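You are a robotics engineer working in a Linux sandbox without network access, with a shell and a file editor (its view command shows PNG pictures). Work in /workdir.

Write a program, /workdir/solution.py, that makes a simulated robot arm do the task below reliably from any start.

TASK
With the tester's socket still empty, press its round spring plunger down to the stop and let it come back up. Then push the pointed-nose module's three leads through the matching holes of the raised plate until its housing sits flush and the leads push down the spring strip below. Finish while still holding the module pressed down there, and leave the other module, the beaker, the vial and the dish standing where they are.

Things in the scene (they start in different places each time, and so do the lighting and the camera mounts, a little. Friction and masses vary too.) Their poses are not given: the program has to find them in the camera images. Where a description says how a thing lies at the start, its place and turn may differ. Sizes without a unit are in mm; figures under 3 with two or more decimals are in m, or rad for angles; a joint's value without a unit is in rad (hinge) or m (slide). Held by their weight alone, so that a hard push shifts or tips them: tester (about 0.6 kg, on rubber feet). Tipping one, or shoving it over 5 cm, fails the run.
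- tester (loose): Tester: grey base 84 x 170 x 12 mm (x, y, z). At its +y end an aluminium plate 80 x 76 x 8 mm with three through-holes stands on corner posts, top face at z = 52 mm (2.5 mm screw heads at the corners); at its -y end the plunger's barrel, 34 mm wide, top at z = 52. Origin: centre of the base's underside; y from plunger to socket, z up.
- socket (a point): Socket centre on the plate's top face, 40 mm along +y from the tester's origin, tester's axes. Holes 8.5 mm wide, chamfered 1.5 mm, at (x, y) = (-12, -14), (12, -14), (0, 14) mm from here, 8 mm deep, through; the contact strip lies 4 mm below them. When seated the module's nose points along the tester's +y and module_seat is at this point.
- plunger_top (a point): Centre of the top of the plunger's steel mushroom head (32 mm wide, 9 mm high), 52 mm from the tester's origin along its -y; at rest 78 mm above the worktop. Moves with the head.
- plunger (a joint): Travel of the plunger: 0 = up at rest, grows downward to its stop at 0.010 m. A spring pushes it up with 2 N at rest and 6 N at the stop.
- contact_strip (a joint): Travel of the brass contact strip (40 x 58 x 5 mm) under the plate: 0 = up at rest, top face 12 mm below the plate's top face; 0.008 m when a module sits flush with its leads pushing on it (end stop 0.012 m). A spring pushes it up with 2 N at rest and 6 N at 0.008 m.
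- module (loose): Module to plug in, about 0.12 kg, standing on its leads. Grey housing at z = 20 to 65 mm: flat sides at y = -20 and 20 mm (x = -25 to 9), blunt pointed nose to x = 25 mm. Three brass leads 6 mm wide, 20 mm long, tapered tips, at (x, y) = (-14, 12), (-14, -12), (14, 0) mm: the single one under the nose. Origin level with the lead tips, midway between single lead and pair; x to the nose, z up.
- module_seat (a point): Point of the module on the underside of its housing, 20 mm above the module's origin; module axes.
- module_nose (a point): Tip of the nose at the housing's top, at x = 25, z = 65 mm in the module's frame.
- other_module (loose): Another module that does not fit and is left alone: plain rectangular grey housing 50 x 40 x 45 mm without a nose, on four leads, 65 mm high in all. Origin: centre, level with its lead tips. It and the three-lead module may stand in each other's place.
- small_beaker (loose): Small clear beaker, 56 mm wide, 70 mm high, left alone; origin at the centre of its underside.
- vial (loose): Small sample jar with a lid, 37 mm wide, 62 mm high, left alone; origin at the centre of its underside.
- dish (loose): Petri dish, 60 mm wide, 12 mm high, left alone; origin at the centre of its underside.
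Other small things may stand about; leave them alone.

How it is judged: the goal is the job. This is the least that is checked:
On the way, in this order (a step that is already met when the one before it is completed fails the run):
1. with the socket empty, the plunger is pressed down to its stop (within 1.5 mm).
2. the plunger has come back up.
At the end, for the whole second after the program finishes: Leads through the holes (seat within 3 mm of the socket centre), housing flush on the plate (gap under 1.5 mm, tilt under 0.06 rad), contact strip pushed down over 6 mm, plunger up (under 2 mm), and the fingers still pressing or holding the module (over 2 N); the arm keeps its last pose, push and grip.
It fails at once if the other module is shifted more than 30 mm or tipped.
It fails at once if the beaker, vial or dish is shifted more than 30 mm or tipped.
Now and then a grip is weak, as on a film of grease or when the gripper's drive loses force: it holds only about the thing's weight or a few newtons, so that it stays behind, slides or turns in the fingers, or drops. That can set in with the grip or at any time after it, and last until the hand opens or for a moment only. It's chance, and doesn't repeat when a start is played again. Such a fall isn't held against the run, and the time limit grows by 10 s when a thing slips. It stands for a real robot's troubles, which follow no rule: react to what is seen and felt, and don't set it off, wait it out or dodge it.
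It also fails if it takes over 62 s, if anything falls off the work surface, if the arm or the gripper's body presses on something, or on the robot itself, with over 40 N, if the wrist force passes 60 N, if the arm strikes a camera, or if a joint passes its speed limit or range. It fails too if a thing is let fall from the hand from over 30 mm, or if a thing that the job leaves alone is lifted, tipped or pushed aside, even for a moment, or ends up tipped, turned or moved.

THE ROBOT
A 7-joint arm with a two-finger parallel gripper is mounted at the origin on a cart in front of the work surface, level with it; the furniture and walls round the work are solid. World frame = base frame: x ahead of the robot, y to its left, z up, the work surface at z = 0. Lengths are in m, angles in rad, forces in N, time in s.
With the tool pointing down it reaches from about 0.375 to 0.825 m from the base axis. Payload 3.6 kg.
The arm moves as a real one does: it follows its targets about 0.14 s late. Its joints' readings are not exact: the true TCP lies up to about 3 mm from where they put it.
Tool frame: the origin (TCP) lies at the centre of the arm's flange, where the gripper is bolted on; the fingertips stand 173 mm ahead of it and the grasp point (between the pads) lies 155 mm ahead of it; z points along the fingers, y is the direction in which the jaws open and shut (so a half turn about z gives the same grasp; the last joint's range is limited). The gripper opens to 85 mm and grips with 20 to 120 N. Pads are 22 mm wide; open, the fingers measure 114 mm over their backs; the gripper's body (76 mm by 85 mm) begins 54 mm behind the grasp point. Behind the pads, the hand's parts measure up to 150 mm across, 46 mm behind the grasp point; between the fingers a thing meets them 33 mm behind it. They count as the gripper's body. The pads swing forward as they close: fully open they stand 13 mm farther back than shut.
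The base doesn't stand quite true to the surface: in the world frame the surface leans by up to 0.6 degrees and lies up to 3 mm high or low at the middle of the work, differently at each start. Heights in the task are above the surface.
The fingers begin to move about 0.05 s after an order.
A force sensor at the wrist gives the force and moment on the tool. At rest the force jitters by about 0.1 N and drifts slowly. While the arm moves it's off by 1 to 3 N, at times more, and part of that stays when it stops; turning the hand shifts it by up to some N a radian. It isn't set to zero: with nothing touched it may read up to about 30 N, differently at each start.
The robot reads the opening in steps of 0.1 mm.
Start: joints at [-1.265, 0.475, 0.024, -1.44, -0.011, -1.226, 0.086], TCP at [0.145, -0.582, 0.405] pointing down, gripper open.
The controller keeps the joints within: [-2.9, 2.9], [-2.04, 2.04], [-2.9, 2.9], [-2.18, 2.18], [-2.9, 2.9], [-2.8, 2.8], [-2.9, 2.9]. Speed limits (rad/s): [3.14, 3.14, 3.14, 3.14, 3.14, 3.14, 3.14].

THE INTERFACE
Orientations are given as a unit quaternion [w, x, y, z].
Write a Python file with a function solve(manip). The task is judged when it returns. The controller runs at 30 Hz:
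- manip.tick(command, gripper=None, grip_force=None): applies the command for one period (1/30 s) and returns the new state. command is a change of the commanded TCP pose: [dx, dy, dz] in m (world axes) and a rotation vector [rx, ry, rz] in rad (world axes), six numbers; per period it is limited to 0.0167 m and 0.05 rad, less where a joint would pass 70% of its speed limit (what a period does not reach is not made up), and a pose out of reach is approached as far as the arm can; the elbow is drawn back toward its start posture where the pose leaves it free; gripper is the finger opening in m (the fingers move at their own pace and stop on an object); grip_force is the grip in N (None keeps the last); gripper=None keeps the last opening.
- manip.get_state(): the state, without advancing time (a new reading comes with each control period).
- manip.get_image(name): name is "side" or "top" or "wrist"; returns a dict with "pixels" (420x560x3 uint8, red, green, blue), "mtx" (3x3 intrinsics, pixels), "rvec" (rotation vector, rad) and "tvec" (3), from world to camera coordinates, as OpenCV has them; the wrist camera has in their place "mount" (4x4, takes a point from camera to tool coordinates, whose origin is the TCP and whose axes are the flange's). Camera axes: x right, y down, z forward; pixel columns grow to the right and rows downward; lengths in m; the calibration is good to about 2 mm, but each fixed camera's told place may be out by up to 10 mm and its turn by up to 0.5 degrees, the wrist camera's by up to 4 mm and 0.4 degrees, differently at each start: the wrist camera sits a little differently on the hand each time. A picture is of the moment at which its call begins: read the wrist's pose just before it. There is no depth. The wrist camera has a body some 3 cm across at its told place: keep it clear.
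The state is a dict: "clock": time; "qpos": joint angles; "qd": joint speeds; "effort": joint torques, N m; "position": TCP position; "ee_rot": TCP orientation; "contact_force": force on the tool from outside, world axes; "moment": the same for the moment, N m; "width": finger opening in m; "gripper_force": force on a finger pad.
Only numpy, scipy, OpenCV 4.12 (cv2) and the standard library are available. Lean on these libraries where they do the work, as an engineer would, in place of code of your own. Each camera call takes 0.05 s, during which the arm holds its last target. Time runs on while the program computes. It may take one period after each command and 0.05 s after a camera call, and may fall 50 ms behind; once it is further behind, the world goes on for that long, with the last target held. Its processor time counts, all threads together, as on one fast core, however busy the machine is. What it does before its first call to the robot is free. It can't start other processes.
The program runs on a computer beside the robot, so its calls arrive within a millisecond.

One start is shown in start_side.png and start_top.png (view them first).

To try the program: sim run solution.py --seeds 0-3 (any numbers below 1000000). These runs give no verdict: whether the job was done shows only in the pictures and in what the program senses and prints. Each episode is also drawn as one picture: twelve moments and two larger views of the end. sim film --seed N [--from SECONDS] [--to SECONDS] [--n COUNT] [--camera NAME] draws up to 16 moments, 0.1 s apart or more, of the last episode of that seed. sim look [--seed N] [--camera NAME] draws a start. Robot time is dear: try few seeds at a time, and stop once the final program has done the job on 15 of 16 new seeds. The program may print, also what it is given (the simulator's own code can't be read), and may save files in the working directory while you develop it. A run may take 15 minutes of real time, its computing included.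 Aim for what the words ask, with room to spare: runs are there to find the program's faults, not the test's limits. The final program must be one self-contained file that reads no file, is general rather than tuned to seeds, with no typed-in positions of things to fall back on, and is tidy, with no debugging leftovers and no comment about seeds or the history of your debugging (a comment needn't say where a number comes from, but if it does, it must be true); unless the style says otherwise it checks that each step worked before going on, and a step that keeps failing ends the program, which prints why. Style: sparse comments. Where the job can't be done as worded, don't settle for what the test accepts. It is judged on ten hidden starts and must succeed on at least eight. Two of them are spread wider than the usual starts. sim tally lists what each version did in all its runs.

View /workdir/start_side.png

View /workdir/start_top.png

```bash
cd /workdir; ls -la; sim --help; sim run --help; sim look --help; sim film --help; nproc; python3 -c "import cv2,scipy,numpy;print(cv2.__version__,scipy.__version__,numpy.__version__)"
```

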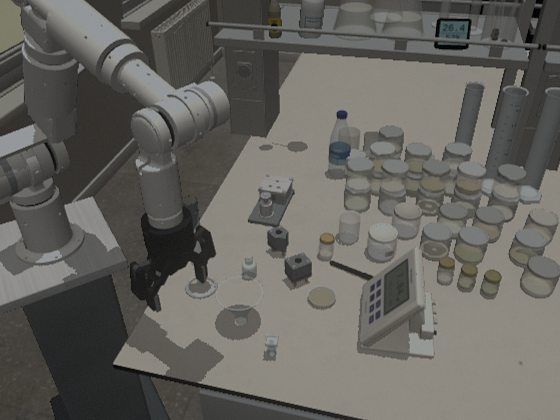

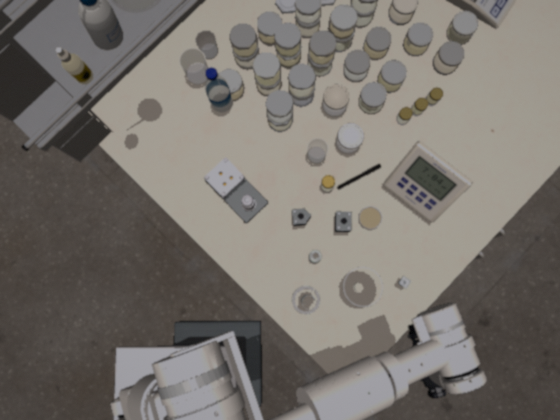

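```text
total 616
drwxr-xr-x  3 agent agent   4096 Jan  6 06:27 .
drwxr-xr-x 23 root  root    4096 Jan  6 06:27 ..
drwxr-xr-x  2 agent agent   4096 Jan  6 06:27 pics
-rw-r--r--  1 agent agent 338402 Jan  1  1970 start_side.png
-rw-r--r--  1 agent agent 277528 Jan  1  1970 start_top.png
usage: sim [-h] {run,look,film,tally} ...

positional arguments:
  {run,look,film,tally}

options:
  -h, --help            show this help message and exit
usage: sim run [-h] [--seeds SEEDS] [--film] program

positional arguments:
  program

options:
  -h, --help     show this help message and exit
  --seeds SEEDS
  --film
usage: sim look [-h] [--seed SEED] [--camera CAMERA]

options:
  -h, --help       show this help message and exit
  --seed SEED
  --camera CAMERA
usage: sim film [-h] [--seed SEED] [--from START] [--to STOP] [--n N]
                [--camera CAMERA]

options:
  -h, --help       show this help message and exit
  --seed SEED
  --from START
  --to STOP
  --n N
  --camera CAMERA
4
4.12.0 1.16.1 2.3.5
```

```bash
cd /workdir; for s in 0 1 2 3 4 5 6 7; do sim look --seed $s --camera top; done; sim look --seed 0 --camera wrist; sim look --seed 1; ls pics
```

```text
picture: /workdir/pics/look_1.png
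picture: /workdir/pics/look_2.png
picture: /workdir/pics/look_3.png
picture: /workdir/pics/look_4.png
picture: /workdir/pics/look_5.png
picture: /workdir/pics/look_6.png
picture: /workdir/pics/look_7.png
picture: /workdir/pics/look_8.png
picture: /workdir/pics/look_9.png
picture: /workdir/pics/look_10.png
look_1.png
look_10.png
look_2.png
look_3.png
look_4.png
look_5.png
look_6.png
look_7.png
look_8.png
look_9.png
```

```bash
cd /workdir; python3 -c "
import cv2,numpy as np
im=[cv2.imread(f'pics/look_{i}.png') for i in range(1,11)]
print([i.shape for i in im])
im=[cv2.resize(i,(560,420)) for i in im[:9]]
cv2.imwrite('m.png',np.vstack([np.hstack(im[k:k+3]) for k in (0,3,6)]))"
```

View /workdir/m.png

```text
[(420, 560, 3), (420, 560, 3), (420, 560, 3), (420, 560, 3), (420, 560, 3), (420, 560, 3), (420, 560, 3), (420, 560, 3), (420, 560, 3), (420, 560, 3)]
```

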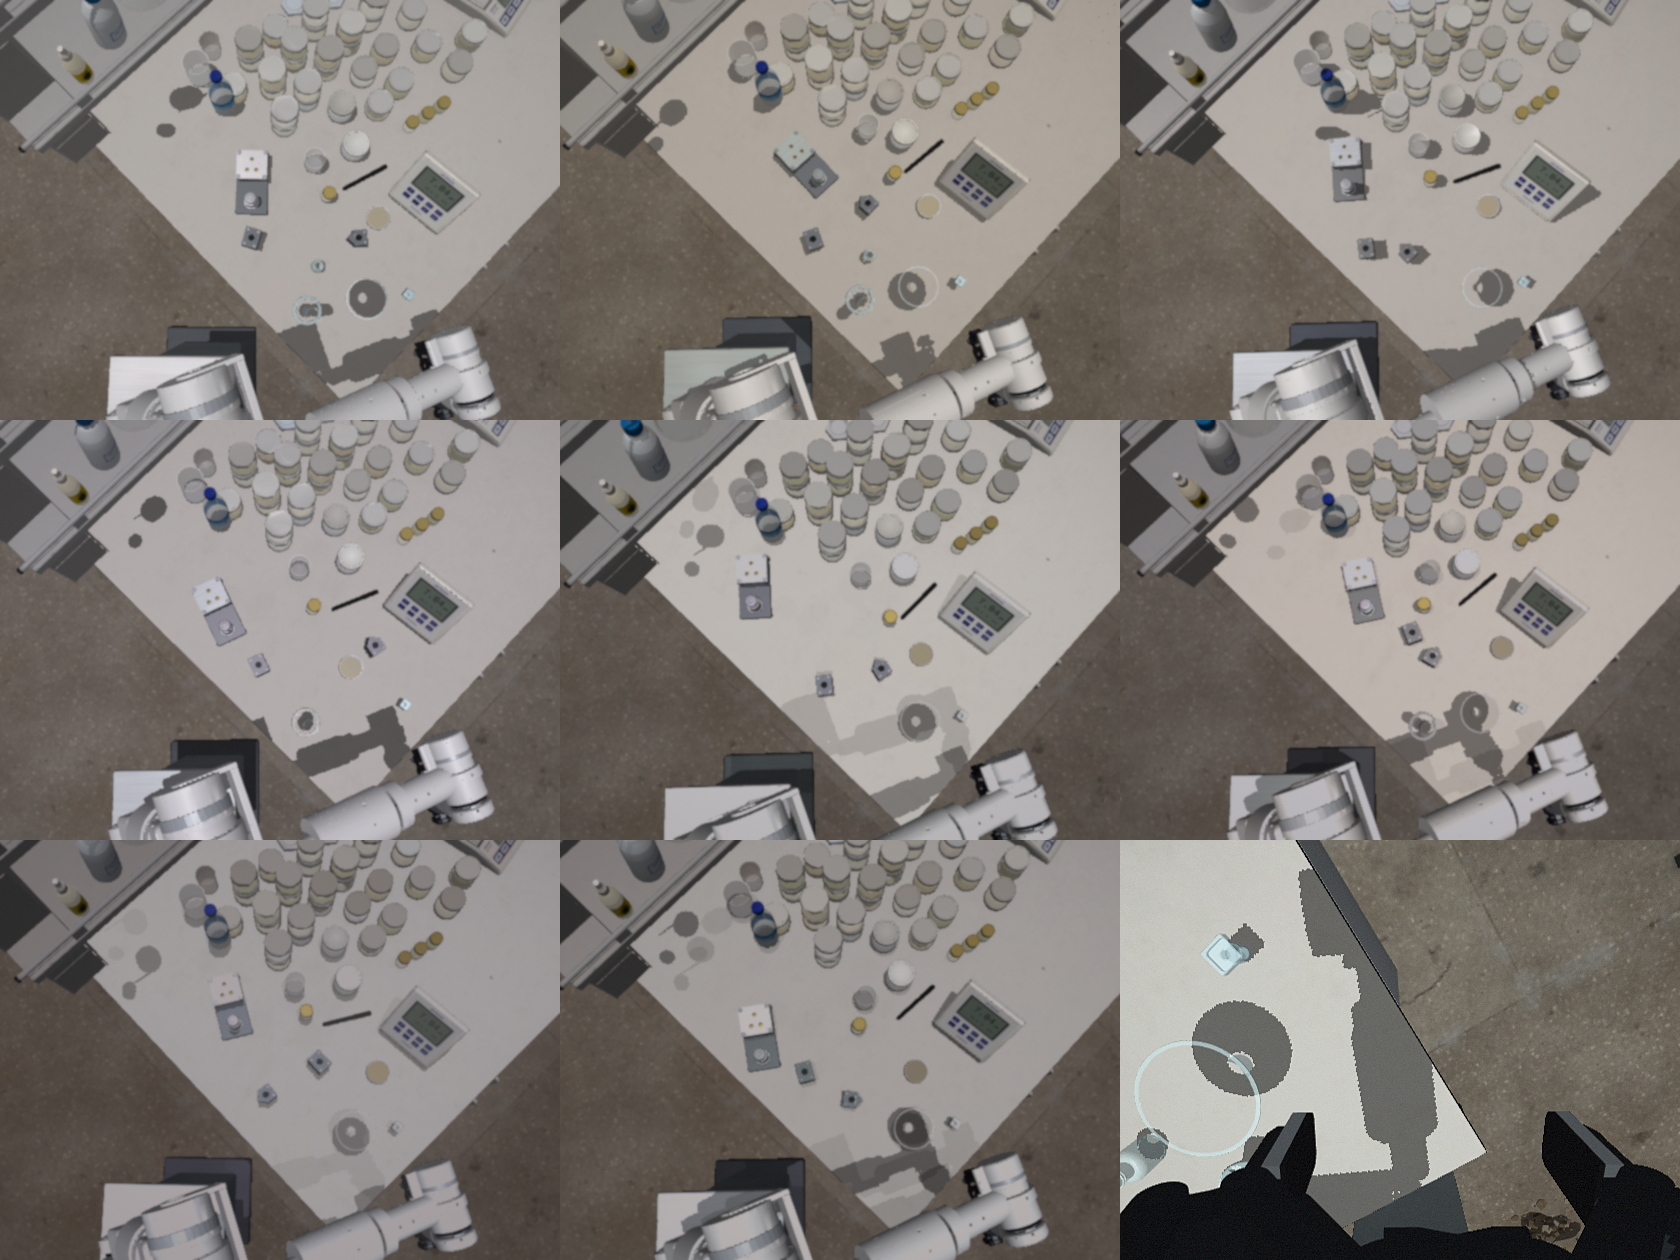

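```bash
cd /workdir; mkdir -p data; cat > p0.py <<'E'
import numpy as np, cv2, pickle, time
from scipy.spatial.transform import Rotation as Rot
def solve(m):
    np.set_printoptions(precision=4,suppress=True)
    s=m.get_state(); print(s)
    out={}
    for n in ('top','side','wrist'):
        im=m.get_image(n); out[n]=im
        print(n,{k:v for k,v in im.items() if k!='pixels'})
        if n!='wrist':
            R=cv2.Rodrigues(np.array(im['rvec']))[0]; print('pos',-R.T@np.array(im['tvec']),R)
    out['s']=s
    pickle.dump(out,open('data/start_%d.pkl'%(time.time()*1000%1e8),'wb'))
E
sim run p0.py --seeds 0; ls data pics
```

```text
seed 0: ran (1.45 s)
  peaks (forces smoothed over 0.04 s; joint_speed as a share of its limit): {'wrist_N': 0.17, 'joint_speed': 0.0}
  printed:
    {'clock': 0.0, 'qpos': array([-1.2661,  0.4792,  0.0264, -1.4438, -0.0082, -1.2253,  0.0854]), 'qd': array([-0.0011, -0.0014, -0.0012,  0.0007,  0.0008,  0.0022,  0.0001]), 'effort': array([ -0.101 , -36.568 ,  -2.399 ,  13.6886,  -1.199 ,   0.079 ,
             0.0216]), 'position': array([ 0.1466, -0.5816,  0.4009]), 'ee_rot': array([-0.0036,  0.7885, -0.615 , -0.0015]), 'contact_force': array([  6.0871,  11.7998, -19.7712]), 'moment': array([ 0.4042, -0.016 ,  0.1137]), 'gripper_force': 0.0, 'width': 0.085455}
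    top {'mtx': array([[521.6666,   0.    , 280.8888],
           [  0.    , 521.6666, 213.0502],
           [  0.    ,   0.    ,   1.    ]]), 'rvec': array([ 2.1457, -2.1468,  0.1481]), 'tvec': array([-0.277 ,  0.5231,  1.3218])}
    pos [ 0.3313 -0.2823  1.3813] [[-0.0002 -1.     -0.0038]
     [-0.99    0.0007 -0.1411]
     [ 0.1411  0.0037 -0.99  ]]
    side {'mtx': array([[535.7503,   0.    , 276.3172],
           [  0.    , 535.7503, 206.0292],
           [  0.    ,   0.    ,   1.    ]]), 'rvec': array([ 2.1469, -0.5992,  0.2642]), 'tvec': array([-0.578 ,  0.0662,  1.3737])}
    pos [-0.0183 -1.2159  0.8642] [[ 0.8618 -0.5067 -0.0258]
     [-0.3227 -0.5082 -0.7985]
     [ 0.3915  0.6964 -0.6015]]
    wrist {'mtx': array([[379.9016,   0.    , 275.3711],
           [  0.    , 379.9016, 205.8218],
           [  0.    ,   0.    ,   1.    ]]), 'mount': array([[-0.0002, -0.9637, -0.2671,  0.0675],
           [ 1.    , -0.0004,  0.0008, -0.0115],
           [-0.0009, -0.2671,  0.9637,  0.0312],
           [ 0.    ,  0.    ,  0.    ,  1.    ]])}
1 run
data:
start_16941286.pkl

pics:
look_1.png
look_10.png
look_2.png
look_3.png
look_4.png
look_5.png
look_6.png
look_7.png
look_8.png
look_9.png
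```

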